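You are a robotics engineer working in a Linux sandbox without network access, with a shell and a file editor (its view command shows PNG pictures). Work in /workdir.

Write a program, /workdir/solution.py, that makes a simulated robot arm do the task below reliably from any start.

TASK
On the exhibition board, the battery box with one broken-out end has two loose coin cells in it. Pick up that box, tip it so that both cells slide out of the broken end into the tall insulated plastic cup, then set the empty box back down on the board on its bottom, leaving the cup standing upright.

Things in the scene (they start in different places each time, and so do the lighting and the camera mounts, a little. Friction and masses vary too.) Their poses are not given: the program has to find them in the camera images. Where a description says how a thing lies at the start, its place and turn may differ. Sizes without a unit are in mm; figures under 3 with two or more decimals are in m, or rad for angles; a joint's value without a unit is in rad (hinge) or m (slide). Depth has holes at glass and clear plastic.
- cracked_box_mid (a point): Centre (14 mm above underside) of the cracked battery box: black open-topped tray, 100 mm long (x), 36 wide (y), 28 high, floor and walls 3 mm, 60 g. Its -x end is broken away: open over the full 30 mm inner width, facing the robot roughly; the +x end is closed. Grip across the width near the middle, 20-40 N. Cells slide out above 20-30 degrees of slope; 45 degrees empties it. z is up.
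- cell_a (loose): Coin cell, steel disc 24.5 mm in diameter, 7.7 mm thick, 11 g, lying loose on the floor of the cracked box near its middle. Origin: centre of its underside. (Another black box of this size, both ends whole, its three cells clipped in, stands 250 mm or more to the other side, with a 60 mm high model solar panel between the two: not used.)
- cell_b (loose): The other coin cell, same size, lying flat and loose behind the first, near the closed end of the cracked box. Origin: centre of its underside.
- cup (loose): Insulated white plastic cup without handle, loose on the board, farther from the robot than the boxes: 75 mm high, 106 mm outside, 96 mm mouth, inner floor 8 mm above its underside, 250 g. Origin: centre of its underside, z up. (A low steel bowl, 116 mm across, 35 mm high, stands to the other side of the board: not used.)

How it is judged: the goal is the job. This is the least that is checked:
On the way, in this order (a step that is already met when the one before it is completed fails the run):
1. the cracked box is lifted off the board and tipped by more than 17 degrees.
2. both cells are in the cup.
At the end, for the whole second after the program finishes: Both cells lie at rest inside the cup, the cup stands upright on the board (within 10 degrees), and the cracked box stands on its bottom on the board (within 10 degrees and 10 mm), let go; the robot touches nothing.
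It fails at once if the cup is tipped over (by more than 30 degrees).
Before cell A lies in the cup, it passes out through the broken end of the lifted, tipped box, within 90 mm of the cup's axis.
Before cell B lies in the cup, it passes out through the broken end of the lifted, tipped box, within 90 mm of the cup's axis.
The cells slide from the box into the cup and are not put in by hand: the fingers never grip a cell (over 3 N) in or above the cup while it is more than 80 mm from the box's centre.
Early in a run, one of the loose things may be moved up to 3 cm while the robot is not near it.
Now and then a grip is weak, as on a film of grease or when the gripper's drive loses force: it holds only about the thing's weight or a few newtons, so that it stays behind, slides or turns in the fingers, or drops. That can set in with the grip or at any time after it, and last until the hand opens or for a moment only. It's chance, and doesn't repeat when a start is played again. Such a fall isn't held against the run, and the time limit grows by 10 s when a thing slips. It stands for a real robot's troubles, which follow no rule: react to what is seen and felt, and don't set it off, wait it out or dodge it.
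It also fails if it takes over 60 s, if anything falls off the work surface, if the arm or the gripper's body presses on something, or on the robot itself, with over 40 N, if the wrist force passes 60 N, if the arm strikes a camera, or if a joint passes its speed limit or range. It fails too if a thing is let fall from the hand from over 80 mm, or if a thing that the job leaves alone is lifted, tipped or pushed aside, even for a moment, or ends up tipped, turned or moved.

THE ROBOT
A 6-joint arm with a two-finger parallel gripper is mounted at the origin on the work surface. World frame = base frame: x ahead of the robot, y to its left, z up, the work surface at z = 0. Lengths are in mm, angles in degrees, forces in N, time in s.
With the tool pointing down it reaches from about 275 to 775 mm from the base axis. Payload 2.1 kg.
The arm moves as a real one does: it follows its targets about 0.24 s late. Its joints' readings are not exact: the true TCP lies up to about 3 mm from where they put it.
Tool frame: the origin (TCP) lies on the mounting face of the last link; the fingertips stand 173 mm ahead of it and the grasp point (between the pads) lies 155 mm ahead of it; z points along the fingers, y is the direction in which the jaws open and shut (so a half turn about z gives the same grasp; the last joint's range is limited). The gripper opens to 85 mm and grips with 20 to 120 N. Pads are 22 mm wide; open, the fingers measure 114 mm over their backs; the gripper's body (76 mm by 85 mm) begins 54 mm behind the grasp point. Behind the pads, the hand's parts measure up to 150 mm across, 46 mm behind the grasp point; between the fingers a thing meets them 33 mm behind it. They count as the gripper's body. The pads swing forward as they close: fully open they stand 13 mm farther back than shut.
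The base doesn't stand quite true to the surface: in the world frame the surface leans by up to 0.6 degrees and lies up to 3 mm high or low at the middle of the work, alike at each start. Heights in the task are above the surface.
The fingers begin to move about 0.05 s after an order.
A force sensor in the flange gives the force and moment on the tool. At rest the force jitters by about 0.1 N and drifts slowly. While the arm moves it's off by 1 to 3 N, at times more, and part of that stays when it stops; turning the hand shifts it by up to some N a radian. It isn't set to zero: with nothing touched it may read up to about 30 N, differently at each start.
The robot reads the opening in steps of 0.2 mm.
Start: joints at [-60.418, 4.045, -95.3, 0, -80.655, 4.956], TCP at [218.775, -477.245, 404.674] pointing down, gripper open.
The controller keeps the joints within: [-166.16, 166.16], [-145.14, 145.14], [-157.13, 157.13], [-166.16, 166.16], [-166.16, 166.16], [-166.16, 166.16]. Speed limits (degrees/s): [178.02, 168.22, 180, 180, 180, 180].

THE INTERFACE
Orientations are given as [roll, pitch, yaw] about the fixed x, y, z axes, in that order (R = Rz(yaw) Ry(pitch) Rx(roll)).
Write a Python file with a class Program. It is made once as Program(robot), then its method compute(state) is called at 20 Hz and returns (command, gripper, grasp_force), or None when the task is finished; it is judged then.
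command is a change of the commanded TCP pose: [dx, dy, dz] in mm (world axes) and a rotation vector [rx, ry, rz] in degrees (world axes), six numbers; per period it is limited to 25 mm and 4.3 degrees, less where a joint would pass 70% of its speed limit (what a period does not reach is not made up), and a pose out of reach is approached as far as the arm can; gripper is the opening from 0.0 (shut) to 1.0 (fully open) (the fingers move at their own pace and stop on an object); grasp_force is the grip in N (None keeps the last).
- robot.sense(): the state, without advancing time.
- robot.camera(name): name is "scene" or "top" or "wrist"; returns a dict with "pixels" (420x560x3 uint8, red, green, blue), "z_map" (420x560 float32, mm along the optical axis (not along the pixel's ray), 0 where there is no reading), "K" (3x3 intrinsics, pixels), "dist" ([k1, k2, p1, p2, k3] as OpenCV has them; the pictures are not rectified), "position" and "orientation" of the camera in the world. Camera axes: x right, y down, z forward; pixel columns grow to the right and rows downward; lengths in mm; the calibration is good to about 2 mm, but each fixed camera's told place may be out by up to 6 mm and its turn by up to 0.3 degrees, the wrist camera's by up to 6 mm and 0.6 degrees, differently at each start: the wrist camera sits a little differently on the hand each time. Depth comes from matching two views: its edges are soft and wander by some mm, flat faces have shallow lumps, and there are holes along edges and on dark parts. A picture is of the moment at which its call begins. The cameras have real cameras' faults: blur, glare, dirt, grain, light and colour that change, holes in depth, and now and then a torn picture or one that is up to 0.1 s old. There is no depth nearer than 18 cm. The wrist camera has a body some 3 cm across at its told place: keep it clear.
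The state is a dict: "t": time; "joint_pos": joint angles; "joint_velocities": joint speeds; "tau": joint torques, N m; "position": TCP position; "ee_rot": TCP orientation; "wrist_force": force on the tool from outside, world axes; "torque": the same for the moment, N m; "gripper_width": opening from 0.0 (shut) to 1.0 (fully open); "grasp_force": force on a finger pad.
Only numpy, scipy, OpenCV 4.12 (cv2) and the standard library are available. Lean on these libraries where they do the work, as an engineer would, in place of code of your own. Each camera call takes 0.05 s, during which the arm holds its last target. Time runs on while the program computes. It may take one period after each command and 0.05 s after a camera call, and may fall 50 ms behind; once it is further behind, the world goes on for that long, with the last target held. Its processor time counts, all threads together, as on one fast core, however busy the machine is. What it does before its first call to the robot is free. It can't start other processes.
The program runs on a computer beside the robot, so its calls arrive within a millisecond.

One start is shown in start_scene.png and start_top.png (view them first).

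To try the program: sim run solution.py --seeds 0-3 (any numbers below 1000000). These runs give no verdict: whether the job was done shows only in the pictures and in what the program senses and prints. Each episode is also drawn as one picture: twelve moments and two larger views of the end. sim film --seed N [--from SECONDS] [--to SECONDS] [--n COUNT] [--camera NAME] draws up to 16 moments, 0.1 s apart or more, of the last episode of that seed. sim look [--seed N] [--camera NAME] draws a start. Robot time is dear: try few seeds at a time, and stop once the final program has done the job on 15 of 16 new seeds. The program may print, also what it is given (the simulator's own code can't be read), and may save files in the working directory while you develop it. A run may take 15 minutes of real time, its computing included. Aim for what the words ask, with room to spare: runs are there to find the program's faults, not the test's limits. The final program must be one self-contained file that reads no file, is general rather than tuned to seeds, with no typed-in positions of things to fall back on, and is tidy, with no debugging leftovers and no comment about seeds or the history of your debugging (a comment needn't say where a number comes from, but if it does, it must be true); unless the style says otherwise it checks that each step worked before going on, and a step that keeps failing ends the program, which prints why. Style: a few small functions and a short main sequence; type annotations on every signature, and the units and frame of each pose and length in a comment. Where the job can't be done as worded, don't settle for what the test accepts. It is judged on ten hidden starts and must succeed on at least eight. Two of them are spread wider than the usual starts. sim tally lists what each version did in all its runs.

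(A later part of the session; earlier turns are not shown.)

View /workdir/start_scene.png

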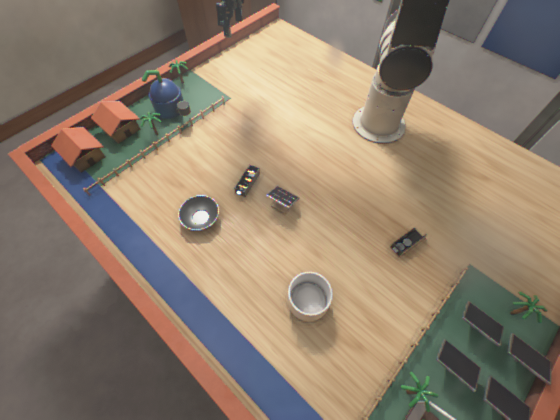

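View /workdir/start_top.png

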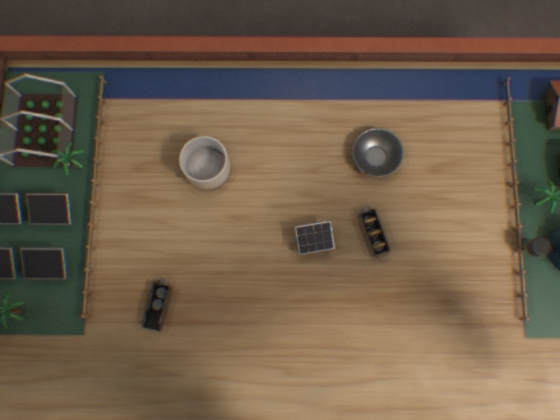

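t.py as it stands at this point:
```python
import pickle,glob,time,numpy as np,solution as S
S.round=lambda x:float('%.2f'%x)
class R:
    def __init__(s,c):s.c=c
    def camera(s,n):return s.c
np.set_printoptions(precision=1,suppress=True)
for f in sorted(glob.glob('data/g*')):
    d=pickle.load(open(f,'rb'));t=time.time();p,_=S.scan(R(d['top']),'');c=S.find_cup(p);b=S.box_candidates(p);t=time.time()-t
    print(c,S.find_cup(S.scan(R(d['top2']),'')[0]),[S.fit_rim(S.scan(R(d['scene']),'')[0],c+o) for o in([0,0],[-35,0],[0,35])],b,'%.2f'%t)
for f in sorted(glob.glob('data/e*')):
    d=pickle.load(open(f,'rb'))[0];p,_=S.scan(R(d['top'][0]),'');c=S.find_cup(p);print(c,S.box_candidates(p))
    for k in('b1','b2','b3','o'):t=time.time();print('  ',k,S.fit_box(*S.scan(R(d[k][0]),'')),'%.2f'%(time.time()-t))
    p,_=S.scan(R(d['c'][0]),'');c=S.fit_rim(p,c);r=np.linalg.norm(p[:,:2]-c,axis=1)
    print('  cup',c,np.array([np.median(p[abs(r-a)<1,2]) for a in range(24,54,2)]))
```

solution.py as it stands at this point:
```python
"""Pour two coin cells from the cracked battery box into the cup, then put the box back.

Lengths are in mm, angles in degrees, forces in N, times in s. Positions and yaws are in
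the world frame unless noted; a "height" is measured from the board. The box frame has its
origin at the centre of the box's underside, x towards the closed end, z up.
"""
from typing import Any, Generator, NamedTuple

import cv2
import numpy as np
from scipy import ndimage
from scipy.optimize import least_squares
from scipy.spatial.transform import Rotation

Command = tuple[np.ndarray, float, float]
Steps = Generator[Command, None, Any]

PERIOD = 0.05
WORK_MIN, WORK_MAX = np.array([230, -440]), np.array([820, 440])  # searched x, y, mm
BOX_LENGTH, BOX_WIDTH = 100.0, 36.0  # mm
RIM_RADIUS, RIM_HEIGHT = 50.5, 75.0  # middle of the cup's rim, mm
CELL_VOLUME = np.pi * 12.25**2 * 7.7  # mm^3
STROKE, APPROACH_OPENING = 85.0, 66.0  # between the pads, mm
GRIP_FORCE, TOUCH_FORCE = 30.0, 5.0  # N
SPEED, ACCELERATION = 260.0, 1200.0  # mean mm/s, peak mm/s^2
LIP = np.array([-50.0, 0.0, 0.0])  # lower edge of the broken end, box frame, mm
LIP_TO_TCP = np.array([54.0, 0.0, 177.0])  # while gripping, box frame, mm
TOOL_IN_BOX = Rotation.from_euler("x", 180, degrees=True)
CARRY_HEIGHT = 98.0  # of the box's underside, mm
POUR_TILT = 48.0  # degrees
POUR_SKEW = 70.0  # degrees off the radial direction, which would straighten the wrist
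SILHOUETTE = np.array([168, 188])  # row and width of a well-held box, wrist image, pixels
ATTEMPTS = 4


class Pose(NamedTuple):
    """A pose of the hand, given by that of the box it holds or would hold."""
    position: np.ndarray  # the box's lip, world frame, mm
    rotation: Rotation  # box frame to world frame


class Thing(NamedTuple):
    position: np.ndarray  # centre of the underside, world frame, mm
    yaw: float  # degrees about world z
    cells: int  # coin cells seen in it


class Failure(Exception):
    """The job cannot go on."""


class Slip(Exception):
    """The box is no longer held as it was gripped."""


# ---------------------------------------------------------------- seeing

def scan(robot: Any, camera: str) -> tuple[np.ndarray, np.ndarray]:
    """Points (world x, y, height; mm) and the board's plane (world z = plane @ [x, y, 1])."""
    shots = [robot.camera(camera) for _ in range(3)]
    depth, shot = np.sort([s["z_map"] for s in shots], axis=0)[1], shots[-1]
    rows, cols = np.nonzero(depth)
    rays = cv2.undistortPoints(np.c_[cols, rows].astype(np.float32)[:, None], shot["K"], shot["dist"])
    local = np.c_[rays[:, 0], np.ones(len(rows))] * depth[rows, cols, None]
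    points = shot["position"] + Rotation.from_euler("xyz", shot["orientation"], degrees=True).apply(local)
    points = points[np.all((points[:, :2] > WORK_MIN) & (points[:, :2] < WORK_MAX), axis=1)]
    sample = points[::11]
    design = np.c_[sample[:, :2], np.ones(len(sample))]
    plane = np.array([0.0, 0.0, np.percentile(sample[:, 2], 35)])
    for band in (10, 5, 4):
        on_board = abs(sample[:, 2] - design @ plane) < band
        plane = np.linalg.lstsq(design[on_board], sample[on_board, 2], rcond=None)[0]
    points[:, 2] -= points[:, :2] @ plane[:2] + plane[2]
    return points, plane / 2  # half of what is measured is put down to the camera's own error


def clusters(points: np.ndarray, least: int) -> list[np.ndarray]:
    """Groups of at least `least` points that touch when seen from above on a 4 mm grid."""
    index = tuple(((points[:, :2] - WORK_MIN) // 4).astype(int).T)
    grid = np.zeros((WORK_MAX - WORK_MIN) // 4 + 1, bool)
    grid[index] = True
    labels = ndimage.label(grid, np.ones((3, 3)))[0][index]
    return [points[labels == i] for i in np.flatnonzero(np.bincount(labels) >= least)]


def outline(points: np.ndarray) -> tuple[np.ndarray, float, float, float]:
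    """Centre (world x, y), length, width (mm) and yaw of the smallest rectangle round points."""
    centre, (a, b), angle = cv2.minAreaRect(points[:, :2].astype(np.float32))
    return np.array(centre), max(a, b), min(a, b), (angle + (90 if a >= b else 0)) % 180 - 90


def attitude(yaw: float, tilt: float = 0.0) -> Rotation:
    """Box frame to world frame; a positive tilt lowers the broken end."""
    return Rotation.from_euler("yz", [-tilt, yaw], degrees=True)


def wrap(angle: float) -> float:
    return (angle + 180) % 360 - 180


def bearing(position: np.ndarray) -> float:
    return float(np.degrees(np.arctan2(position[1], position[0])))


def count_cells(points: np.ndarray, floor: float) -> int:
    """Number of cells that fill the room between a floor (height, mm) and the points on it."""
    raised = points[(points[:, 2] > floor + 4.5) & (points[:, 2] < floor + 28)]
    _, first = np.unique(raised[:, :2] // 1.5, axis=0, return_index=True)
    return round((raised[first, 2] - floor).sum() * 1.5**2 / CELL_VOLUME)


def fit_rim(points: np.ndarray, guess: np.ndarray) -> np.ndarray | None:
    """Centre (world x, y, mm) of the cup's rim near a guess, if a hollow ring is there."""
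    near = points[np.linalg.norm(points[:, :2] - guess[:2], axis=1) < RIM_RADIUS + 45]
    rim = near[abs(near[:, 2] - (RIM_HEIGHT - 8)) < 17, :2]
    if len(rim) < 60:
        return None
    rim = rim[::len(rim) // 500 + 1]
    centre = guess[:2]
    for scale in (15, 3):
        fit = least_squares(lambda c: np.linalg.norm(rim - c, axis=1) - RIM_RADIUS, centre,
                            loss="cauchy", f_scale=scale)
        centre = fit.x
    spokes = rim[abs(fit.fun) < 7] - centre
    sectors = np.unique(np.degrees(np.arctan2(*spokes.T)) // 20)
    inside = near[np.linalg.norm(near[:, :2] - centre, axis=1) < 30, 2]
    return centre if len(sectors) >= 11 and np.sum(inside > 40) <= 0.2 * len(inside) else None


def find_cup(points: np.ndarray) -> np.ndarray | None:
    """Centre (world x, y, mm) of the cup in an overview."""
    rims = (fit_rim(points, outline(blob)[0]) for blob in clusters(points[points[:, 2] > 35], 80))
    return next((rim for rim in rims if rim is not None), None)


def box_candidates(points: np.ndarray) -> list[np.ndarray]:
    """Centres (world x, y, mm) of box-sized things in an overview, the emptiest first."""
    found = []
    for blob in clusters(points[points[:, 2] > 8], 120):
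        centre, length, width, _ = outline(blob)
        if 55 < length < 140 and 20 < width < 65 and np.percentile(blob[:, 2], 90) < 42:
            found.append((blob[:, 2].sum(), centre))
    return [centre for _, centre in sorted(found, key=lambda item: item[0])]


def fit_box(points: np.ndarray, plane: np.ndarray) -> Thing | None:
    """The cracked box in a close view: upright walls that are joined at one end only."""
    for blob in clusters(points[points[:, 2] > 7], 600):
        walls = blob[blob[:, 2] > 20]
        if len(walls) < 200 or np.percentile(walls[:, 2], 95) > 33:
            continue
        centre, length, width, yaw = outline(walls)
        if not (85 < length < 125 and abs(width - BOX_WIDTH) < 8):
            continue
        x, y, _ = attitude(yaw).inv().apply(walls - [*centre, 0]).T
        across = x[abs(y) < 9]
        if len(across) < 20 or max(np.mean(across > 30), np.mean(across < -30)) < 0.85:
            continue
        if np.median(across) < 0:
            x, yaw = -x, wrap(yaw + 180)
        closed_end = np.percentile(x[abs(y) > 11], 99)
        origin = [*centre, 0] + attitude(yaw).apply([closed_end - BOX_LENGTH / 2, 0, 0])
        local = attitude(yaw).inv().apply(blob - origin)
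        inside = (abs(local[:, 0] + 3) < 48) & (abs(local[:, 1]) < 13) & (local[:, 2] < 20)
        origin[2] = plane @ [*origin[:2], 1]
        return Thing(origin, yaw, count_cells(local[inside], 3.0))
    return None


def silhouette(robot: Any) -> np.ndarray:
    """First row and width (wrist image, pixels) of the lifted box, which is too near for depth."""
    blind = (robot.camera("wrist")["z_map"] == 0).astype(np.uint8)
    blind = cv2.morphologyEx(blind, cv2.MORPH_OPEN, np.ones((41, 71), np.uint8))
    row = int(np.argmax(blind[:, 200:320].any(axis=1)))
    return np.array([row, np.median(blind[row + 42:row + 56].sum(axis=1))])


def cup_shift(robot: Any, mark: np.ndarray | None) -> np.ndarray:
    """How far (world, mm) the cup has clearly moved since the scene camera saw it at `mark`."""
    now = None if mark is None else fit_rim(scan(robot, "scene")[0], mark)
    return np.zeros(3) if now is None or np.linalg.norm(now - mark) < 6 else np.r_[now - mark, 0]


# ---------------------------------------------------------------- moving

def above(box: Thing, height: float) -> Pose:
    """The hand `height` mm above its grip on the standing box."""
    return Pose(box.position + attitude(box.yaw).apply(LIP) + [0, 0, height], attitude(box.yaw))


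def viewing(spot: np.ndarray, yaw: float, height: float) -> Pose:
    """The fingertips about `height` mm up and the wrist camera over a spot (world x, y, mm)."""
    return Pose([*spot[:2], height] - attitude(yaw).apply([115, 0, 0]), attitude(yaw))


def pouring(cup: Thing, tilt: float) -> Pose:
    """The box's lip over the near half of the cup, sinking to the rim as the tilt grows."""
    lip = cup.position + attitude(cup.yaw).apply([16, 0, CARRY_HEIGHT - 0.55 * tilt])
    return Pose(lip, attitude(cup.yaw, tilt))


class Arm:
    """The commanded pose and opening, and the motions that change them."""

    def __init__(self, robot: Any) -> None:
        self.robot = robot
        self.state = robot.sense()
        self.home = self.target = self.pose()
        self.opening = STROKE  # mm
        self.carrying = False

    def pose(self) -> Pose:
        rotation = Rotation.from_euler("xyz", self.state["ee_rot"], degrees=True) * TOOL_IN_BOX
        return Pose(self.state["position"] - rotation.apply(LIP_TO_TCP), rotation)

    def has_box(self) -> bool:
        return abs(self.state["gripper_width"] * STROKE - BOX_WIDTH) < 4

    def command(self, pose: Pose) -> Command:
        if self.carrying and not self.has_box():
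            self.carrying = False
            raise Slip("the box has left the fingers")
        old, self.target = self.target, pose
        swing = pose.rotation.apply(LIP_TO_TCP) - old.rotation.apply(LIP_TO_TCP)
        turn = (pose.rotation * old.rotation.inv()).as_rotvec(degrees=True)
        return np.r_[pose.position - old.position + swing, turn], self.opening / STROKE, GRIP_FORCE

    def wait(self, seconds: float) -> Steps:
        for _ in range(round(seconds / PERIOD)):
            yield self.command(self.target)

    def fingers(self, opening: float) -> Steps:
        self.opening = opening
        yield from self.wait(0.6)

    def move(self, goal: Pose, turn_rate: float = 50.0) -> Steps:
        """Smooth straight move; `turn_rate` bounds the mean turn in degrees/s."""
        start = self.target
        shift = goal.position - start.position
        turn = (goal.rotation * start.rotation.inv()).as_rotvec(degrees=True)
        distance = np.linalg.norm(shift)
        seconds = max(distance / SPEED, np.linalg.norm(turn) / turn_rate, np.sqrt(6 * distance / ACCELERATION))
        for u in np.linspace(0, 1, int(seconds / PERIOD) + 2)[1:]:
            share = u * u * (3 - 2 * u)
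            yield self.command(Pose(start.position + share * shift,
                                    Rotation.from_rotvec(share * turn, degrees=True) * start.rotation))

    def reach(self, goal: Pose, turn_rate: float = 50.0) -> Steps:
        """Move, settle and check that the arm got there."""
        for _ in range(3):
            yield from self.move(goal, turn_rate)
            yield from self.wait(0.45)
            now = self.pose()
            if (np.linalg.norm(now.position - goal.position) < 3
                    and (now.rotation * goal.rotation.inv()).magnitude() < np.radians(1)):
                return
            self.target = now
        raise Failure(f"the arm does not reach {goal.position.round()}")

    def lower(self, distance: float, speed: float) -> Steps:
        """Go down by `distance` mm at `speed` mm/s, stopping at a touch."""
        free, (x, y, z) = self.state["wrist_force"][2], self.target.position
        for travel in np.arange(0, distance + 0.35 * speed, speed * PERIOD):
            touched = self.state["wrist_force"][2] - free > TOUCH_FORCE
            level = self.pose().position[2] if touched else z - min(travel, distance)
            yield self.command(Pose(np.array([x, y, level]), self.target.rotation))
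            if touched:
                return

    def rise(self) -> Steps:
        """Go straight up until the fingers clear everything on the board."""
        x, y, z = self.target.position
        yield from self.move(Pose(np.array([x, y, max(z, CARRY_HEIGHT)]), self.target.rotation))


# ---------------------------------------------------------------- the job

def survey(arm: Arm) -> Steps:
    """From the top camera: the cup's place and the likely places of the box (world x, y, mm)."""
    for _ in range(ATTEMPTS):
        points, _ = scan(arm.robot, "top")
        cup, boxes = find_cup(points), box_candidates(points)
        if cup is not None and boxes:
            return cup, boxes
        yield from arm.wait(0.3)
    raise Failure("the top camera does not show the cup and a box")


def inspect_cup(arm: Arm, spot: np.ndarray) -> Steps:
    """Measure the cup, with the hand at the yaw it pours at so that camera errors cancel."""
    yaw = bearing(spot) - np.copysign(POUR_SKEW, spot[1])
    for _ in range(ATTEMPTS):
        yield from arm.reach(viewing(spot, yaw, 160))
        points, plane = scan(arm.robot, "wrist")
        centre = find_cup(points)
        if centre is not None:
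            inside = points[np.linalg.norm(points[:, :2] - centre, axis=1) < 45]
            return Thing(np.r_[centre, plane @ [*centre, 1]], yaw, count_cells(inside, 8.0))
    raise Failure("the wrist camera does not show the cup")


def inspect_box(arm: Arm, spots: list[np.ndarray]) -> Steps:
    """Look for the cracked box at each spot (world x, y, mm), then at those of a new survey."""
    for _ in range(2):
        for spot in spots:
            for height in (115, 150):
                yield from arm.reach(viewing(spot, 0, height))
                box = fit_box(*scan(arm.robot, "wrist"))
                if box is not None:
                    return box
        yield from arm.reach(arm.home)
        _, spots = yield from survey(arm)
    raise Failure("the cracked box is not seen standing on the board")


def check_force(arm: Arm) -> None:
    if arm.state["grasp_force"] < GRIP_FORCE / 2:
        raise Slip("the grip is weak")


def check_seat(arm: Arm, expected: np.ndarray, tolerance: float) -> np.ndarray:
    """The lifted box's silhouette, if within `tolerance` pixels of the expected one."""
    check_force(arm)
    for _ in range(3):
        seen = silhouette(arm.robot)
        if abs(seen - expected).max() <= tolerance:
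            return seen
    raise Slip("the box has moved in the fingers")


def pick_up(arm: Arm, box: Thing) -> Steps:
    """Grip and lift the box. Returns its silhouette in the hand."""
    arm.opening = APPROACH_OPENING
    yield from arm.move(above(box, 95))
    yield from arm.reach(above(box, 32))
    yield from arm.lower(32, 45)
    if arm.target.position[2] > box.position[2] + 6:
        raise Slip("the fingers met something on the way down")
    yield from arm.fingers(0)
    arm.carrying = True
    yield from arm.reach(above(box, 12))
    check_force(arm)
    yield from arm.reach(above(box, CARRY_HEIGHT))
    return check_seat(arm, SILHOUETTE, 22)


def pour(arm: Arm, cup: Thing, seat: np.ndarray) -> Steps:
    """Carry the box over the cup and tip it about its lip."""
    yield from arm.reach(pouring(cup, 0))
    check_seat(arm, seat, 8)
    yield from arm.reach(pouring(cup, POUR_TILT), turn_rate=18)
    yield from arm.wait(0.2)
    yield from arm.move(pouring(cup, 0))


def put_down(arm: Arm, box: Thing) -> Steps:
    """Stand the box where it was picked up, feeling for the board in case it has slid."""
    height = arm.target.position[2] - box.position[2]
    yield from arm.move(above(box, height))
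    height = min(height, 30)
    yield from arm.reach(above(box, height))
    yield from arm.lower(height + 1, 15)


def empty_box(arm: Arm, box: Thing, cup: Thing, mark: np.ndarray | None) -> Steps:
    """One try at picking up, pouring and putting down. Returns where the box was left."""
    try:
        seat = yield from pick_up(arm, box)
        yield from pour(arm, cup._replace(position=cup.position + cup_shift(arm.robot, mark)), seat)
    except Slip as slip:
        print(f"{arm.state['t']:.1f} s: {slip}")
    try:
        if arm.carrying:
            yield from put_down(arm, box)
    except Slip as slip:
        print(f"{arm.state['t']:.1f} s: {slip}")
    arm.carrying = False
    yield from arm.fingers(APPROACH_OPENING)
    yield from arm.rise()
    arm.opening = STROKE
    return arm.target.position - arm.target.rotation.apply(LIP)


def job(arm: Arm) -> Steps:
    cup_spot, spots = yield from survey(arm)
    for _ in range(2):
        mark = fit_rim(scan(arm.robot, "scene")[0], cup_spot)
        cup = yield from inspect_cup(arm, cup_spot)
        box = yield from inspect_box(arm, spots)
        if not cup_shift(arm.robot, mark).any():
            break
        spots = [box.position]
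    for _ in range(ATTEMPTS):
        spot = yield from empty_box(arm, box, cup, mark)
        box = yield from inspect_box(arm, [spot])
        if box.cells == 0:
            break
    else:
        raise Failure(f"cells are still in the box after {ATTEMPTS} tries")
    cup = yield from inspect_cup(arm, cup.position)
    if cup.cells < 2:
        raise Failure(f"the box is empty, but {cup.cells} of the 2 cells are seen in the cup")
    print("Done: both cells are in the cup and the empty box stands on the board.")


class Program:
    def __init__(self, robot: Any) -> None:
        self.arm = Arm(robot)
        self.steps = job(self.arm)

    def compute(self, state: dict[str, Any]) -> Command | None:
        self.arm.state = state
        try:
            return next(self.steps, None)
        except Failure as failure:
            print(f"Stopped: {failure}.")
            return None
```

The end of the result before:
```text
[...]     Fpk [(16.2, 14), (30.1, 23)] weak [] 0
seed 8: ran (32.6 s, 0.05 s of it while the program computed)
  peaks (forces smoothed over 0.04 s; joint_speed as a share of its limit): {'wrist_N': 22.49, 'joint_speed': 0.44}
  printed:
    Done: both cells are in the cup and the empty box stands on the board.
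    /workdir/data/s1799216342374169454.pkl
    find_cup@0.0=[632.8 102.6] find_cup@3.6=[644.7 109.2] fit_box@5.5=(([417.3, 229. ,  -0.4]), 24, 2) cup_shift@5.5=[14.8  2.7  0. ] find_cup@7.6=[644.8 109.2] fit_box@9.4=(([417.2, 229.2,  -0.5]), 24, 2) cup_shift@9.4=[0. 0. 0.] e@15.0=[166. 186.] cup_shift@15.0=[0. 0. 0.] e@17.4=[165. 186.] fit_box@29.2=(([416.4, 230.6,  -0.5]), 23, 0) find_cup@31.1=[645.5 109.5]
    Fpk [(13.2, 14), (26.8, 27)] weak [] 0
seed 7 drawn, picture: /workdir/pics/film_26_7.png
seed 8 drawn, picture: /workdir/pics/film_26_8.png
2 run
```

```bash
cd /workdir; python3 - <<'E'
s=open('solution.py').read()
def sub(name,new):
    global s
    i=s.index('def '+name+'(');j=s.index('\n\n\n',i);s=s[:i]+new.strip('\n')+s[j:]
def rep(a,b):
    global s
    assert a in s,a
    s=s.replace(a,b)
sub('silhouette','''
def silhouette(robot: Any) -> np.ndarray:
    """Top row and right column (wrist image, pixels) of the lifted box, too near for depth."""
    blind = (robot.camera("wrist")["z_map"] == 0).astype(np.uint8)
    blind = cv2.morphologyEx(blind, cv2.MORPH_OPEN, np.ones((41, 71), np.uint8))
    row, column = BOX_PIXEL
    return np.array([row - np.argmin(blind[row::-1, column]), column + np.argmin(blind[row, column:])])
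''')
sub('check_seat','''
def check_seat(arm: Arm, expected: np.ndarray, tolerance: tuple[int, int]) -> np.ndarray:
    """The lifted box's silhouette, checked to lie within `tolerance` pixels of the expected."""
    check_force(arm)
    for _ in range(3):
        seen = silhouette(arm.robot)
        if np.all(abs(seen - expected) <= tolerance):
            return seen
    raise Slip("the box has moved in the fingers")
''')
sub('box_candidates','''
def box_candidates(points: np.ndarray) -> list[np.ndarray]:
    """Spots (world x, y, mm) to try: box-sized things, emptiest first, then merged groups."""
    boxes, groups = [], []
    for blob in sorted(clusters(points[points[:, 2] > 8], 120), key=lambda b: b[:, 2].sum()):
        centre, length, width, _ = outline(blob)
        if 55 < length < 140 and 20 < width < 65 and np.percentile(blob[:, 2], 90) < 42:
            boxes.append(centre)
        elif length >= 140 and width > 20:
            groups.append(centre)
    return boxes + groups
''')
rep('''        local = attitude(yaw).inv().apply(blob - origin)
''','''        local = attitude(yaw).inv().apply(points - origin)
        mouth = local[np.all(abs(local[:, :2] - LIP[:2]) < 8, axis=1), 2]
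        if np.sum(mouth < 7) < 30:
            continue
''')
rep("SILHOUETTE = np.array([168, 188])  # row and width of a well-held box, wrist image, pixels","BOX_PIXEL = (235, 260)  # row and column of a wrist image pixel that the held box covers\nSILHOUETTE = np.array([165, 312])  # top row and right column of a well-held box, pixels")
rep("SILHOUETTE, 22)","SILHOUETTE, (22, 35))");rep("seat, 8)","seat, (6, 5))")
rep("lower(height + 1, 15)","lower(height - 0.5, 13)");rep("85.0, 66.0","85.0, 60.0")
rep('''class Slip(Exception):
    """The box is no longer held as it was gripped."""''','''class Slip(Exception):
    """The grip has gone wrong; the box must be let go and gripped anew."""''')
s=s.replace('Slip','BadGrip').replace('as slip','as trouble').replace('{slip}','{trouble}')
rep('''def wrap(angle: float) -> float:
    return (angle + 180) % 360 - 180


def bearing(position: np.ndarray) -> float:
    return float(np.degrees(np.arctan2(position[1], position[0])))


''','')
rep("wrap(yaw + 180)","yaw - np.copysign(180, yaw)");rep("bearing(spot)","np.degrees(np.arctan2(spot[1], spot[0]))")
rep('''    mark: x''' if 0 else '''    """One try at picking up, pouring and putting down. Returns where the box was left."""''','''    """One try at picking up, pouring and putting down. Returns where it ended (world, mm)."""''')
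rep('''def check_force(arm: Arm) -> None:
''','''def check_force(arm: Arm) -> None:
    """Check that the pads press on the box about as hard as ordered."""
''')
rep('''    def fingers(self, opening: float) -> Steps:
''','''    def fingers(self, opening: float) -> Steps:
        """Open or shut to `opening` mm between the pads."""
''')
rep('''    def pose(self) -> Pose:
''','''    def pose(self) -> Pose:
        """The measured pose."""
''')
rep('''    def command(self, pose: Pose) -> Command:
''','''    def command(self, pose: Pose) -> Command:
        """The command (TCP change in world mm and degrees) that makes `pose` the target."""
''')
open('solution.py','w').write(s)
import solution as S,pickle,glob
class R:
    def __init__(s,c):s.c=c
    def camera(s,n):return s.c
for f in sorted(glob.glob('data/r*')):
    im=pickle.load(open(f,'rb'))[0];print([S.silhouette(R(im[k][0])) for k in('lift','over','t15','t30','t50','box')],S.fit_box(*S.scan(R(im['box'][0]),'')))
E
sed -i "s/'held_edge','e'/'silhouette','e'/" tail.py; python3 t.py | grep -c Thing;  python3 t.py | grep -c "o None"
cat > ends.py <<'E'
import sys,cv2,glob,os,numpy as np
T=[]
for n in range(int(sys.argv[1]),int(sys.argv[2])+1):
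    im=cv2.imread(max(glob.glob('pics/film_*_%d.png'%n),key=os.path.getmtime))[675:]
    t=np.hstack([im[:330,150:450],im[:330,700:1100]]);cv2.putText(t,str(n),(5,25),0,.8,(0,0,255),2);T.append(t)
T+=[T[0]*0]*(len(T)%2)
cv2.imwrite('a.png',np.vstack([np.hstack(T[i:i+2]) for i in range(0,len(T),2)]))
E
```

```text
[array([171, 304]), array([171, 303]), array([171, 304]), array([171, 303]), array([171, 304]), array([235, 260])] Thing(position=array([ 5.08274971e+02, -1.66615705e+02,  1.75004881e-01]), yaw=44.9868278503418, cells=0)
[array([161, 321]), array([161, 321]), array([161, 321]), array([161, 321]), array([161, 321]), array([235, 260])] Thing(position=array([ 5.20858879e+02,  1.70408031e+02, -4.70831083e-01]), yaw=-31.89554214477539, cells=0)
[array([161, 317]), array([161, 317]), array([161, 317]), array([161, 317]), array([161, 317]), array([235, 260])] Thing(position=array([ 538.12649906, -266.55566392,    1.27294334]), yaw=7.718159198760986, cells=0)
[array([162, 318]), array([157, 316]), array([157, 316]), array([157, 316]), array([157, 316]), array([235, 260])] Thing(position=array([523.70466799, 201.42999754,  -2.36995323]), yaw=-23.70550537109375, cells=0)
11
4
```

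```bash
cd /workdir; python3 t.py | grep "b. None"; cat solution.py tail.py > dev.py; sim run dev.py --seeds 20-25 | grep -v drawn; python3 ends.py 20 25
```

View /workdir/a.png

```text
   b3 None 0.04
seed 20: ran (35.05 s)
  peaks (forces smoothed over 0.04 s; joint_speed as a share of its limit): {'wrist_N': 13.85, 'joint_speed': 0.52}
  printed:
    Done: both cells are in the cup and the empty box stands on the board.
    /workdir/data/s1799217198959844624.pkl
    find_cup@0.0=[618.9 166.1] find_cup@3.8=[617.2 146.8] fit_box@6.2=(([ 484.1, -186.1,    0.7]), 16, 2) cup_shift@6.2=[ -1.1 -23.    0. ] find_cup@9.1=[617.3 147.2] fit_box@11.6=(([ 484.1, -186.2,    0.6]), 17, 2) cup_shift@11.6=[0. 0. 0.] e@17.1=[164 318] cup_shift@17.1=[0. 0. 0.] e@19.2=[164 318] fit_box@31.1=(([ 483.8, -186. ,    0.7]), 16, 0) find_cup@33.6=[617.3 145.7]
    Fpk [(14.8, 19)] weak [] 0
seed 21: ran (32.15 s)
  peaks (forces smoothed over 0.04 s; joint_speed as a share of its limit): {'wrist_N': 13.06, 'joint_speed': 0.55}
  printed:
    Done: both cells are in the cup and the empty box stands on the board.
    /workdir/data/s1799217197539341138.pkl
    find_cup@0.0=[563.1  34.5] find_cup@3.3=[573.1  -0.5] fit_box@5.2=(([497. , 171.4,  -0.5]), -36, 2) cup_shift@5.2=[ 15.6 -25.    0. ] find_cup@7.5=[573.4  -0.6] fit_box@9.4=(([497.6, 171.1,  -0.5]), -36, 2) cup_shift@9.4=[0. 0. 0.] e@15.1=[166 316] cup_shift@15.1=[0. 0. 0.] e@16.9=[166 316] fit_box@28.7=(([497.6, 171.2,  -0.5]), -36, 0) find_cup@30.7=[575.5   4.9]
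    Fpk [(12.9, 19)] weak [] 0
seed 22: ran (32.8 s)
  peaks (forces smoothed over 0.04 s; joint_speed as a share of its limit): {'wrist_N': 12.4, 'joint_speed': 0.43}
  printed:
    Done: both cells are in the cup and the empty box stands on the board.
    /workdir/data/s1799217197236278916.pkl
    find_cup@0.0=[569.1 -35.6] find_cup@3.4=[571.8 -35.9] fit_box@5.3=(([ 512.1, -161.2,   -1.1]), -12, 2) cup_shift@5.3=[ 18.3 -10.5   0. ] find_cup@7.6=[588.  -45.9] fit_box@9.6=(([ 512.3, -161.4,   -1.1]), -12, 2) cup_shift@9.6=[0. 0. 0.] e@15.1=[166 317] cup_shift@15.1=[0. 0. 0.] e@17.3=[166 317] fit_box@29.4=(([ 511.8, -162.5,   -1.1]), -12, 0) find_cup@31.4=[589.2 -46.6]
    Fpk [(12.8, 20)] weak [] 0
seed 23: ran (35.15 s)
  peaks (forces smoothed over 0.04 s; joint_speed as a share of its limit): {'wrist_N': 11.78, 'joint_speed': 0.53}
  printed:
    Done: both cells are in the cup and the empty box stands on the board.
    /workdir/data/s1799217198419188299.pkl
    find_cup@0.0=[ 594.1 -183. ] find_cup@3.1=[ 605.4 -200.6] fit_box@5.6=(([561.2, 201.4,   1. ]), -34, 2) cup_shift@5.6=[ 11.1 -21.1   0. ] find_cup@8.3=[ 605.2 -200.8] fit_box@10.8=(([561.5, 201.6,   1. ]), -33, 2) cup_shift@10.8=[0. 0. 0.] e@16.4=[167 318] cup_shift@16.4=[0. 0. 0.] e@18.9=[167 318] fit_box@31.1=(([560. , 199.6,   1. ]), -33, 0) find_cup@33.7=[ 606.5 -202.1]
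    Fpk [(14.2, 19)] weak [] 0
seed 24: ran (33.1 s)
  peaks (forces smoothed over 0.04 s; joint_speed as a share of its limit): {'wrist_N': 11.32, 'joint_speed': 0.54}
  printed:
    Done: both cells are in the cup and the empty box stands on the board.
    /workdir/data/s1799217222486775762.pkl
    find_cup@0.0=[590.2  24.9] find_cup@3.4=[591.5 -15.7] fit_box@5.4=(([ 563.7, -220.5,   -1.4]), 10, 2) cup_shift@5.4=[ -9.8 -27.1   0. ] find_cup@7.8=[591.5 -15.8] fit_box@9.8=(([ 563.8, -220.6,   -1.4]), 10, 2) cup_shift@9.8=[0. 0. 0.] e@15.3=[168 302] cup_shift@15.3=[0. 0. 0.] e@17.6=[168 302] fit_box@29.6=(([ 562.7, -216.5,   -1.3]), 10, 0) find_cup@31.6=[582.5  -6.1]
    Fpk [(13.1, 21)] weak [] 0
seed 25: ran (31.65 s, 0.05 s of it while the program computed)
  peaks (forces smoothed over 0.04 s; joint_speed as a share of its limit): {'wrist_N': 13.46, 'joint_speed': 0.45}
  printed:
    Done: both cells are in the cup and the empty box stands on the board.
    /workdir/data/s1799217222347155824.pkl
    find_cup@0.0=[566.9  79.4] find_cup@3.5=[571.6  80.8] fit_box@5.3=(([478.9, 207.7,  -0.6]), -23, 2) cup_shift@5.3=[ 15.8 -12.8   0. ] find_cup@7.5=[586.6  68.7] fit_box@9.3=(([478.9, 207.7,  -0.6]), -23, 2) cup_shift@9.3=[0. 0. 0.] e@14.8=[160 305] cup_shift@14.8=[0. 0. 0.] e@16.6=[160 305] fit_box@28.2=(([479.9, 210.7,  -0.5]), -23, 0) find_cup@30.1=[588.   68.3]
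    Fpk [(12.7, 19)] weak [] 0
6 run
```

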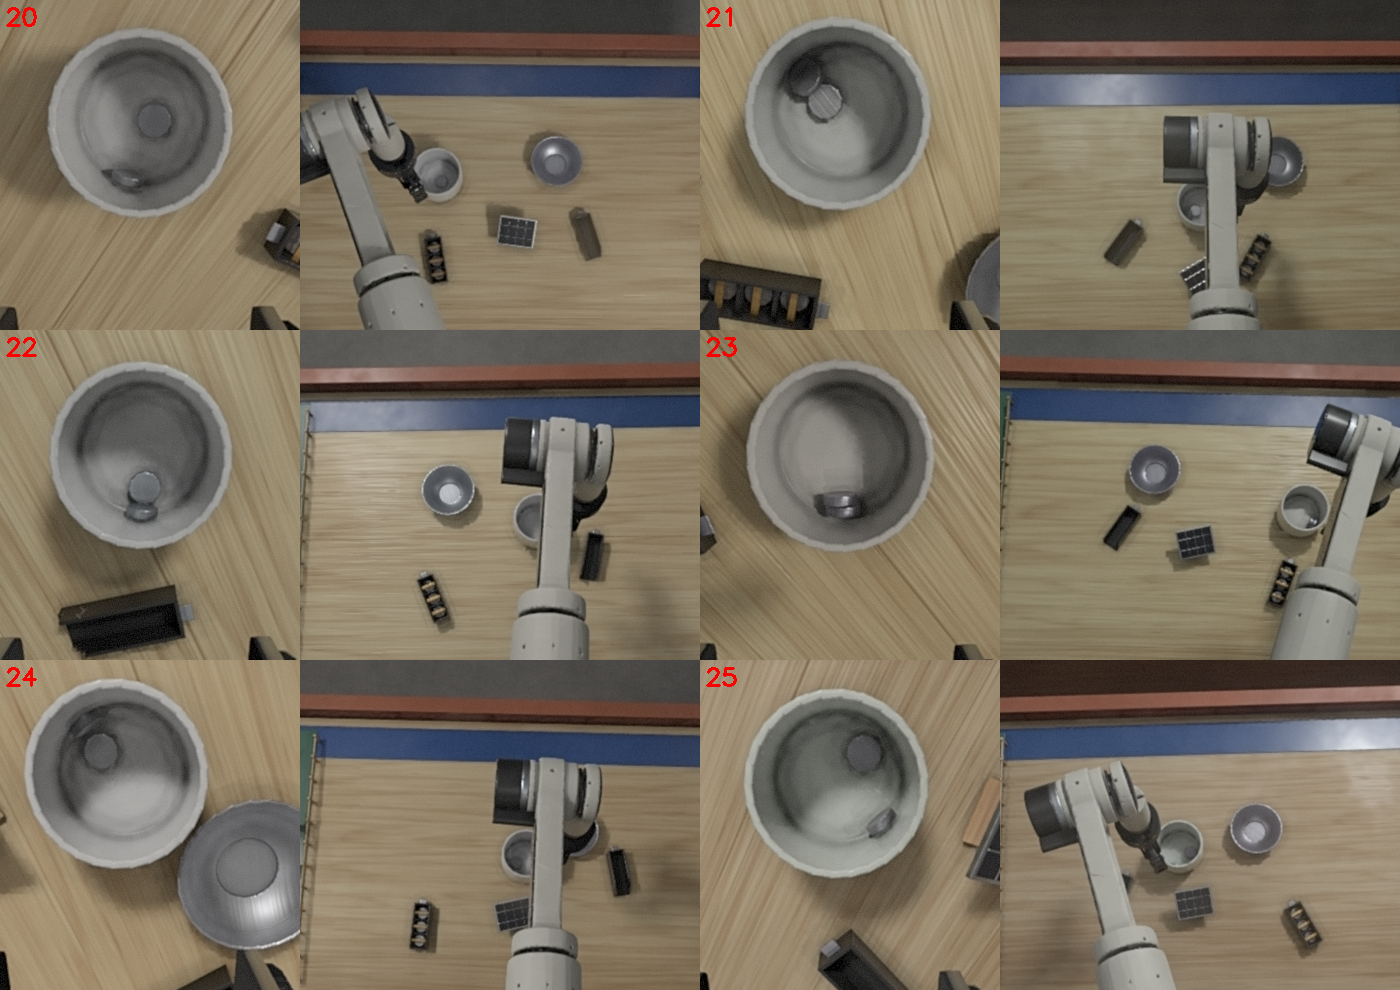

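```bash
cd /workdir; python3 - <<'E'
s=open('solution.py').read()
def rep(a,b):
    global s
    assert a in s,a
    s=s.replace(a,b)
rep('''    yield from arm.reach(pouring(cup, POUR_TILT), turn_rate=18)
    yield from arm.wait(0.2)
''','''    for tilt, turn_rate in POUR_STAGES:
        yield from arm.move(pouring(cup, tilt), turn_rate)
    yield from arm.wait(0.6)
''')
rep("POUR_TILT = 48.0  # degrees","POUR_STAGES = ((15, 35), (33, 8), (48, 25))  # tilt in degrees, reached at degrees/s")
rep("tip it about its lip.","tip it about its lip, slowly where the cells start to slide.")
rep("[16, 0, CARRY","[18, 0, CARRY")
open('solution.py','w').write(s)
E
cat solution.py tail.py > dev.py; sim run dev.py --seeds 26-31 | grep -v drawn; python3 ends.py 26 31; sim film --seed 20 --from 33.6 --to 35.1 --n 4 --camera wrist
```

View /workdir/a.png

```text
seed 26: ran (36.9 s)
  peaks (forces smoothed over 0.04 s; joint_speed as a share of its limit): {'wrist_N': 12.2, 'joint_speed': 0.43}
  printed:
    Done: both cells are in the cup and the empty box stands on the board.
    /workdir/data/s1799217272574084398.pkl
    find_cup@0.0=[ 584.3 -260.7] find_cup@3.0=[ 586.4 -263.4] fit_box@5.8=(([549. , 214.6,  -1.2]), -3, 2) cup_shift@5.8=[19.4 11.1  0. ] find_cup@8.9=[ 604.5 -252.2] fit_box@11.7=(([549.1, 214.6,  -1.2]), -3, 2) cup_shift@11.7=[0. 0. 0.] e@17.2=[164 314] cup_shift@17.2=[0. 0. 0.] e@19.7=[164 314] fit_box@32.6=(([548.8, 215.4,  -1.1]), -4, 0) find_cup@35.5=[ 605.3 -252.2]
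    Fpk [(15.0, 20)] weak [] 0
seed 27: ran (34.75 s)
  peaks (forces smoothed over 0.04 s; joint_speed as a share of its limit): {'wrist_N': 13.67, 'joint_speed': 0.44}
  printed:
    Done: both cells are in the cup and the empty box stands on the board.
    /workdir/data/s1799217271292299588.pkl
    find_cup@0.0=[674.6  32.6] find_cup@3.5=[678.9   8.8] fit_box@6.0=(([ 394.7, -173.5,   -1.2]), -23, 2) cup_shift@6.0=[ 12.3 -25.1   0. ] find_cup@8.7=[679.    8.8] fit_box@11.1=(([ 395.1, -173.4,   -1.2]), -23, 2) cup_shift@11.1=[0. 0. 0.] e@16.6=[167 324] cup_shift@16.6=[0. 0. 0.] e@18.8=[167 324] fit_box@30.9=(([ 393.5, -176.9,   -1.1]), -22, 0) find_cup@33.3=[678.7   8.3]
    Fpk [(14.4, 18), (28.6, 16)] weak [(16.55, 12), (16.6, 8)] 2
seed 28: ran (33.3 s)
  peaks (forces smoothed over 0.04 s; joint_speed as a share of its limit): {'wrist_N': 14.19, 'joint_speed': 0.44}
  printed:
    Done: both cells are in the cup and the empty box stands on the board.
    /workdir/data/s1799217270467136478.pkl
    find_cup@0.0=[645.5 207.1] find_cup@4.0=[635.8 212.7] fit_box@5.8=(([391.6, 190.9,  -2.8]), -37, 2) cup_shift@5.8=[-18.5  13.8   0. ] find_cup@8.1=[636.  212.6] fit_box@9.9=(([391.8, 190.9,  -2.8]), -37, 2) cup_shift@9.9=[0. 0. 0.] e@15.6=[161 308] cup_shift@15.6=[0. 0. 0.] e@17.5=[161 308] fit_box@30.0=(([393.6, 193.5,  -2.7]), -37, 0) find_cup@31.9=[635.7 212.8]
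    Fpk [(13.4, 18)] weak [] 0
seed 29: ran (38.65 s)
  peaks (forces smoothed over 0.04 s; joint_speed as a share of its limit): {'wrist_N': 13.11, 'joint_speed': 0.43}
  printed:
    Done: both cells are in the cup and the empty box stands on the board.
    /workdir/data/s1799217273912665103.pkl
    find_cup@0.0=[ 670.1 -193.2] find_cup@3.1=[ 665.9 -196.9] fit_box@6.2=(([443.8, 301.3,  -0.2]), -13, 2) cup_shift@6.2=[-9.5 29.5  0. ] find_cup@9.7=[ 657.1 -170.3] fit_box@12.8=(([443.7, 301.5,  -0.2]), -13, 2) cup_shift@12.8=[0. 0. 0.] e@18.2=[165 317] cup_shift@18.2=[0. 0. 0.] e@21.0=[165 317] fit_box@34.1=(([443.6, 300.7,  -0.1]), -13, 0) find_cup@37.2=[ 656.8 -169.3]
    Fpk [(16.1, 18)] weak [(17.45, 22), (17.5, 21), (17.55, 21), (17.6, 21), (17.65, 21), (17.7, 21), (17.75, 21), (17.8, 21), (17.85, 21), (17.9, 21), (17.95, 21), (18.0, 21)] 283
seed 30: ran (32.45 s)
  peaks (forces smoothed over 0.04 s; joint_speed as a share of its limit): {'wrist_N': 14.43, 'joint_speed': 0.44}
  printed:
    Done: both cells are in the cup and the empty box stands on the board.
    /workdir/data/s1799217292705981087.pkl
    find_cup@0.0=[579.9  55.5] find_cup@3.4=[599.5  70.2] fit_box@5.3=(([392.7, 141.1,  -2. ]), -10, 2) cup_shift@5.3=[17.  11.5  0. ] find_cup@7.5=[599.6  70. ] fit_box@9.4=(([392.6, 141.4,  -2. ]), -9, 2) cup_shift@9.4=[0. 0. 0.] e@14.9=[166 316] cup_shift@14.9=[0. 0. 0.] e@16.8=[166 316] fit_box@29.1=(([392.6, 141.5,  -1.9]), -10, 0) find_cup@31.0=[600.4  70.3]
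    Fpk [(12.7, 18)] weak [] 0
seed 31: ran (32.65 s)
  peaks (forces smoothed over 0.04 s; joint_speed as a share of its limit): {'wrist_N': 14.45, 'joint_speed': 0.42}
  printed:
    Done: both cells are in the cup and the empty box stands on the board.
    /workdir/data/s1799217293773244077.pkl
    find_cup@0.0=[ 667.2 -198.8] find_cup@3.1=[ 653.5 -193.8] fit_box@5.1=(([ 368. , -253.6,    0.2]), -4, 2) cup_shift@5.1=[-15.9   7.1   0. ] find_cup@7.3=[ 653.6 -193.7] fit_box@9.3=(([ 368.3, -253.9,    0.2]), -4, 2) cup_shift@9.3=[0. 0. 0.] e@14.8=[167 329] cup_shift@14.8=[0. 0. 0.] e@16.9=[167 329] fit_box@29.3=(([ 367.3, -259.4,    0.3]), -4, 0) find_cup@31.2=[ 653.2 -193.9]
    Fpk [(12.6, 17)] weak [] 0
6 run
picture: /workdir/pics/part_5_20.png
```

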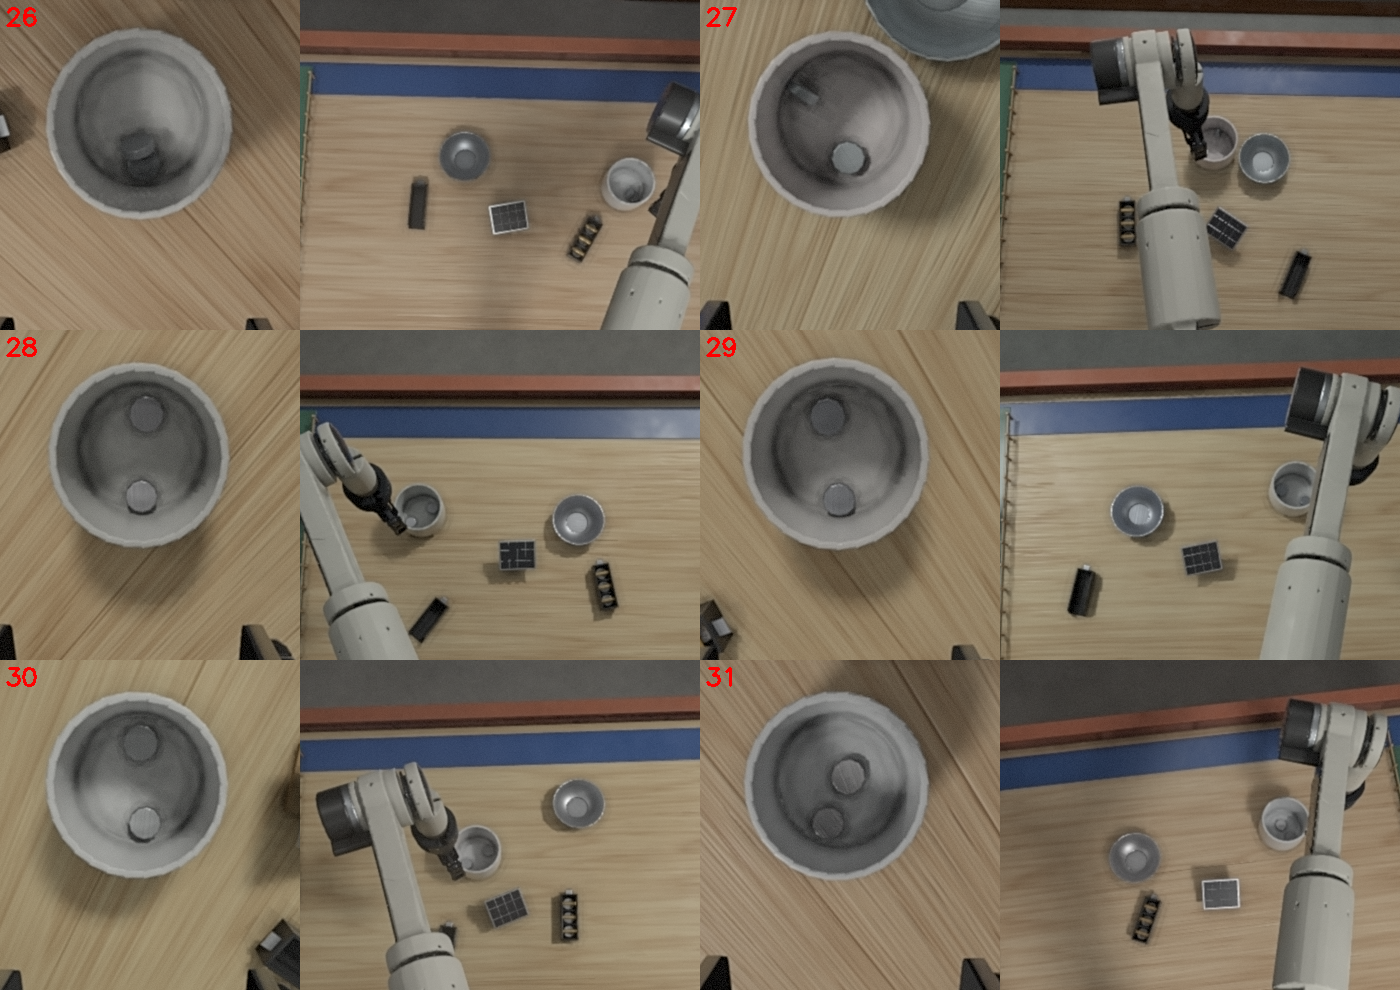

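```bash
cd /workdir; sed -i 's|< GRIP_FORCE / 2|< GRIP_FORCE / 3|' solution.py; cat > drop.py <<'E'

_Q=Program
class Program(_Q):
    t0=None;done=False
    def compute(s,st):
        c=super().compute(st)
        if c is None:return c
        if s.t0 is None and s.arm.carrying:
            s.t0=st['t']+DELAYS[int(abs(s.log[0]['wrist_force'][0])*1000)%len(DELAYS)];print('drop at',s.t0,s.t0-st['t'])
        if s.t0 and s.t0<st['t']<s.t0+.35:return c[0],38/85,c[2]
        return c
E
(cat solution.py tail.py drop.py; echo "DELAYS=[1.9,3.0,3.3,10.6]") > dev.py; sim run dev.py --seeds 32-37 | grep -v drawn; python3 ends.py 32 37
```

View /workdir/a.png

```text
seed 32: ran (40.85 s, 0.05 s of it while the program computed)
  peaks (forces smoothed over 0.04 s; joint_speed as a share of its limit): {'wrist_N': 12.91, 'joint_speed': 0.5}
  printed:
    drop at 15.65 1.9000000000000004
    16.1 s: the box has left the fingers
    Done: both cells are in the cup and the empty box stands on the board.
    /workdir/data/s1799217410450561460.pkl
    find_cup@0.0=[610. 160.] find_cup@3.8=[612.1 149.1] fit_box@5.8=(([ 578.4, -103.5,    0.6]), -1, 2) cup_shift@5.8=[24.7  7.2  0. ] find_cup@8.1=[635.4 156.6] fit_box@10.1=(([ 578.7, -103.7,    0.6]), -1, 2) cup_shift@10.1=[0. 0. 0.] e@15.6=[166 314] cup_shift@15.6=[0. 0. 0.] fit_box@17.9=(([ 574.3, -104.8,    0.6]), 4, 2) e@23.2=[164 314] cup_shift@23.2=[0. 0. 0.] e@25.1=[164 314] fit_box@37.3=(([ 574.4, -104.2,    0.7]), 4, 0) find_cup@39.4=[636.6 156.8]
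    Fpk [(13.4, 20), (21.0, 20)] weak [(15.95, 0), (16.0, 0), (16.05, 0), (16.1, 0), (16.15, 0)] 5
seed 33: ran (56.5 s)
  peaks (forces smoothed over 0.04 s; joint_speed as a share of its limit): {'wrist_N': 13.9, 'joint_speed': 0.43}
  printed:
    drop at 20.15 3.0
    20.6 s: the box has left the fingers
    Done: both cells are in the cup and the empty box stands on the board.
    /workdir/data/s1799217422047464010.pkl
    find_cup@0.0=[687.  193.2] find_cup@4.0=[691.4 203.9] fit_box@7.0=(([ 418.9, -253.5,   -1.4]), -18, 2) cup_shift@7.0=[ 1.8 16.5  0. ] find_cup@10.4=[691.3 203.8] fit_box@13.4=(([ 419.2, -253.3,   -1.4]), -18, 2) cup_shift@13.4=[0. 0. 0.] e@19.0=[168 317] cup_shift@19.0=[0. 0. 0.] fit_box@22.8=None fit_box@23.9=(([565.8, -75.3,  -2.2]), -30, 2) e@29.4=[159 316] cup_shift@29.4=[0. 0. 0.] e@31.3=[159 316] fit_box@43.7=None fit_box@44.8=None find_cup@47.0=[689.7 210. ] fit_box@50.1=None fit_box@51.1=None fit_box@52.9=(([567.7, -74.9,  -2. ]), -30, 0) find_cup@55.0=[691.4 204.2]
    Fpk [(16.8, 19), (27.2, 18)] weak [(20.3, 0), (20.35, 0), (20.4, 0), (20.45, 0), (20.5, 0), (20.55, 0), (20.6, 0), (20.65, 0)] 8
seed 34: ran (29.6 s)
  peaks (forces smoothed over 0.04 s; joint_speed as a share of its limit): {'wrist_N': 13.71, 'joint_speed': 0.37}
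  printed:
    drop at 16.15 2.9999999999999982
    16.6 s: the box has left the fingers
    Stopped: the cracked box is not seen standing on the board.
    /workdir/data/s1799217406919590048.pkl
    find_cup@0.0=[661.8 177.6] find_cup@3.9=[644.4 191.7] fit_box@5.7=(([448.2, 221.6,  -1.6]), -4, 2) cup_shift@5.7=[-18.3   9.5   0. ] find_cup@7.7=[644.7 191.6] fit_box@9.5=(([448.5, 221.5,  -1.5]), -5, 2) cup_shift@9.5=[0. 0. 0.] e@15.0=[165 309] cup_shift@15.0=[0. 0. 0.] fit_box@18.9=None fit_box@19.9=None find_cup@23.2=[645.1 185.6] fit_box@25.1=None fit_box@26.2=None find_cup@28.1=[644.3 184.8]
    Fpk [(12.8, 19)] weak [(16.3, 0), (16.35, 0), (16.4, 0), (16.45, 0), (16.5, 0), (16.55, 0), (16.6, 0), (16.65, 0)] 8
seed 35: ran (46.3 s)
  peaks (forces smoothed over 0.04 s; joint_speed as a share of its limit): {'wrist_N': 12.05, 'joint_speed': 0.43}
  printed:
    drop at 18.45 1.8999999999999986
    18.9 s: the box has left the fingers
    Done: both cells are in the cup and the empty box stands on the board.
    /workdir/data/s1799217413805267179.pkl
    find_cup@0.0=[685.4 163.2] find_cup@3.9=[699.8 159.2] fit_box@6.8=(([ 491.5, -276.7,   -2.6]), 3, 2) cup_shift@6.8=[19.7 -5.8  0. ] find_cup@10.0=[699.9 159.2] fit_box@12.9=(([ 491.5, -276.8,   -2.7]), 2, 2) cup_shift@12.9=[0. 0. 0.] e@18.4=[164 319] cup_shift@18.4=[0. 0. 0.] fit_box@20.8=(([ 486.4, -287.1,   -2.7]), 7, 2) e@26.1=[164 319] cup_shift@26.1=[0. 0. 0.] e@28.8=[164 319] fit_box@41.9=(([ 486.6, -287. ,   -2.5]), 8, 0) find_cup@44.9=[700.5 159. ]
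    Fpk [(16.2, 19), (23.9, 20)] weak [(18.75, 0), (18.8, 0), (18.85, 0), (18.9, 0), (18.95, 0)] 5
seed 36: ran (46.5 s)
  peaks (forces smoothed over 0.04 s; joint_speed as a share of its limit): {'wrist_N': 26.83, 'joint_speed': 0.45}
  printed:
    drop at 16.35 3.0000000000000018
    17.2 s: the box has moved in the fingers
    Done: both cells are in the cup and the empty box stands on the board.
    /workdir/data/s1799217444245652608.pkl
    find_cup@0.0=[628.   25.4] find_cup@3.4=[628.7   5.3] fit_box@5.4=(([469.4,  66.1,  -2.2]), -1, 2) cup_shift@5.4=[  0.9 -20.6   0. ] find_cup@7.7=[628.8   5.1] fit_box@9.7=(([469.7,  66.5,  -2.2]), -1, 2) cup_shift@9.7=[0. 0. 0.] e@15.2=[167 322] cup_shift@15.2=[0. 0. 0.] e@17.2=[235 260] e@17.2=[235 260] e@17.2=[235 260] fit_box@23.0=(([450.1,  61.6,  -2.2]), 6, 2) e@28.3=[165 322] cup_shift@28.3=[0. 0. 0.] e@30.4=[165 322] fit_box@43.0=(([450.4,  59.3,  -2.1]), 6, 0) find_cup@45.0=[628.3   3.9]
    Fpk [(13.0, 19), (20.8, 31), (26.1, 19)] weak [(16.5, 0), (16.55, 0), (16.6, 0), (16.65, 0), (16.7, 0), (16.75, 0), (16.8, 0)] 7
seed 37: ran (38.45 s)
  peaks (forces smoothed over 0.04 s; joint_speed as a share of its limit): {'wrist_N': 14.29, 'joint_speed': 0.4}
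  printed:
    drop at 20.45 3.3000000000000007
    20.9 s: the box has left the fingers
    Stopped: the cracked box is not seen standing on the board.
    /workdir/data/s1799217442496556932.pkl
    find_cup@0.0=[668.4 175. ] find_cup@3.9=[645.1 161.6] fit_box@7.0=(([ 335.3, -250.9,   -2.2]), -12, 2) cup_shift@7.0=[-20.  -11.2   0. ] find_cup@10.4=[644.8 161.4] fit_box@13.5=(([ 335.7, -251. ,   -2.2]), -12, 2) cup_shift@13.5=[0. 0. 0.] e@19.0=[167 311] cup_shift@19.0=[0. 0. 0.] fit_box@23.2=None fit_box@24.2=None find_cup@27.2=[647.6 162.7] fit_box@30.5=None fit_box@31.6=None fit_box@33.4=None fit_box@34.4=None find_cup@37.0=[648.  163.5]
    Fpk [(16.8, 17)] weak [(20.6, 0), (20.65, 0), (20.7, 0), (20.75, 0), (20.8, 0), (20.85, 0), (20.9, 0), (20.95, 0)] 8
6 run
```

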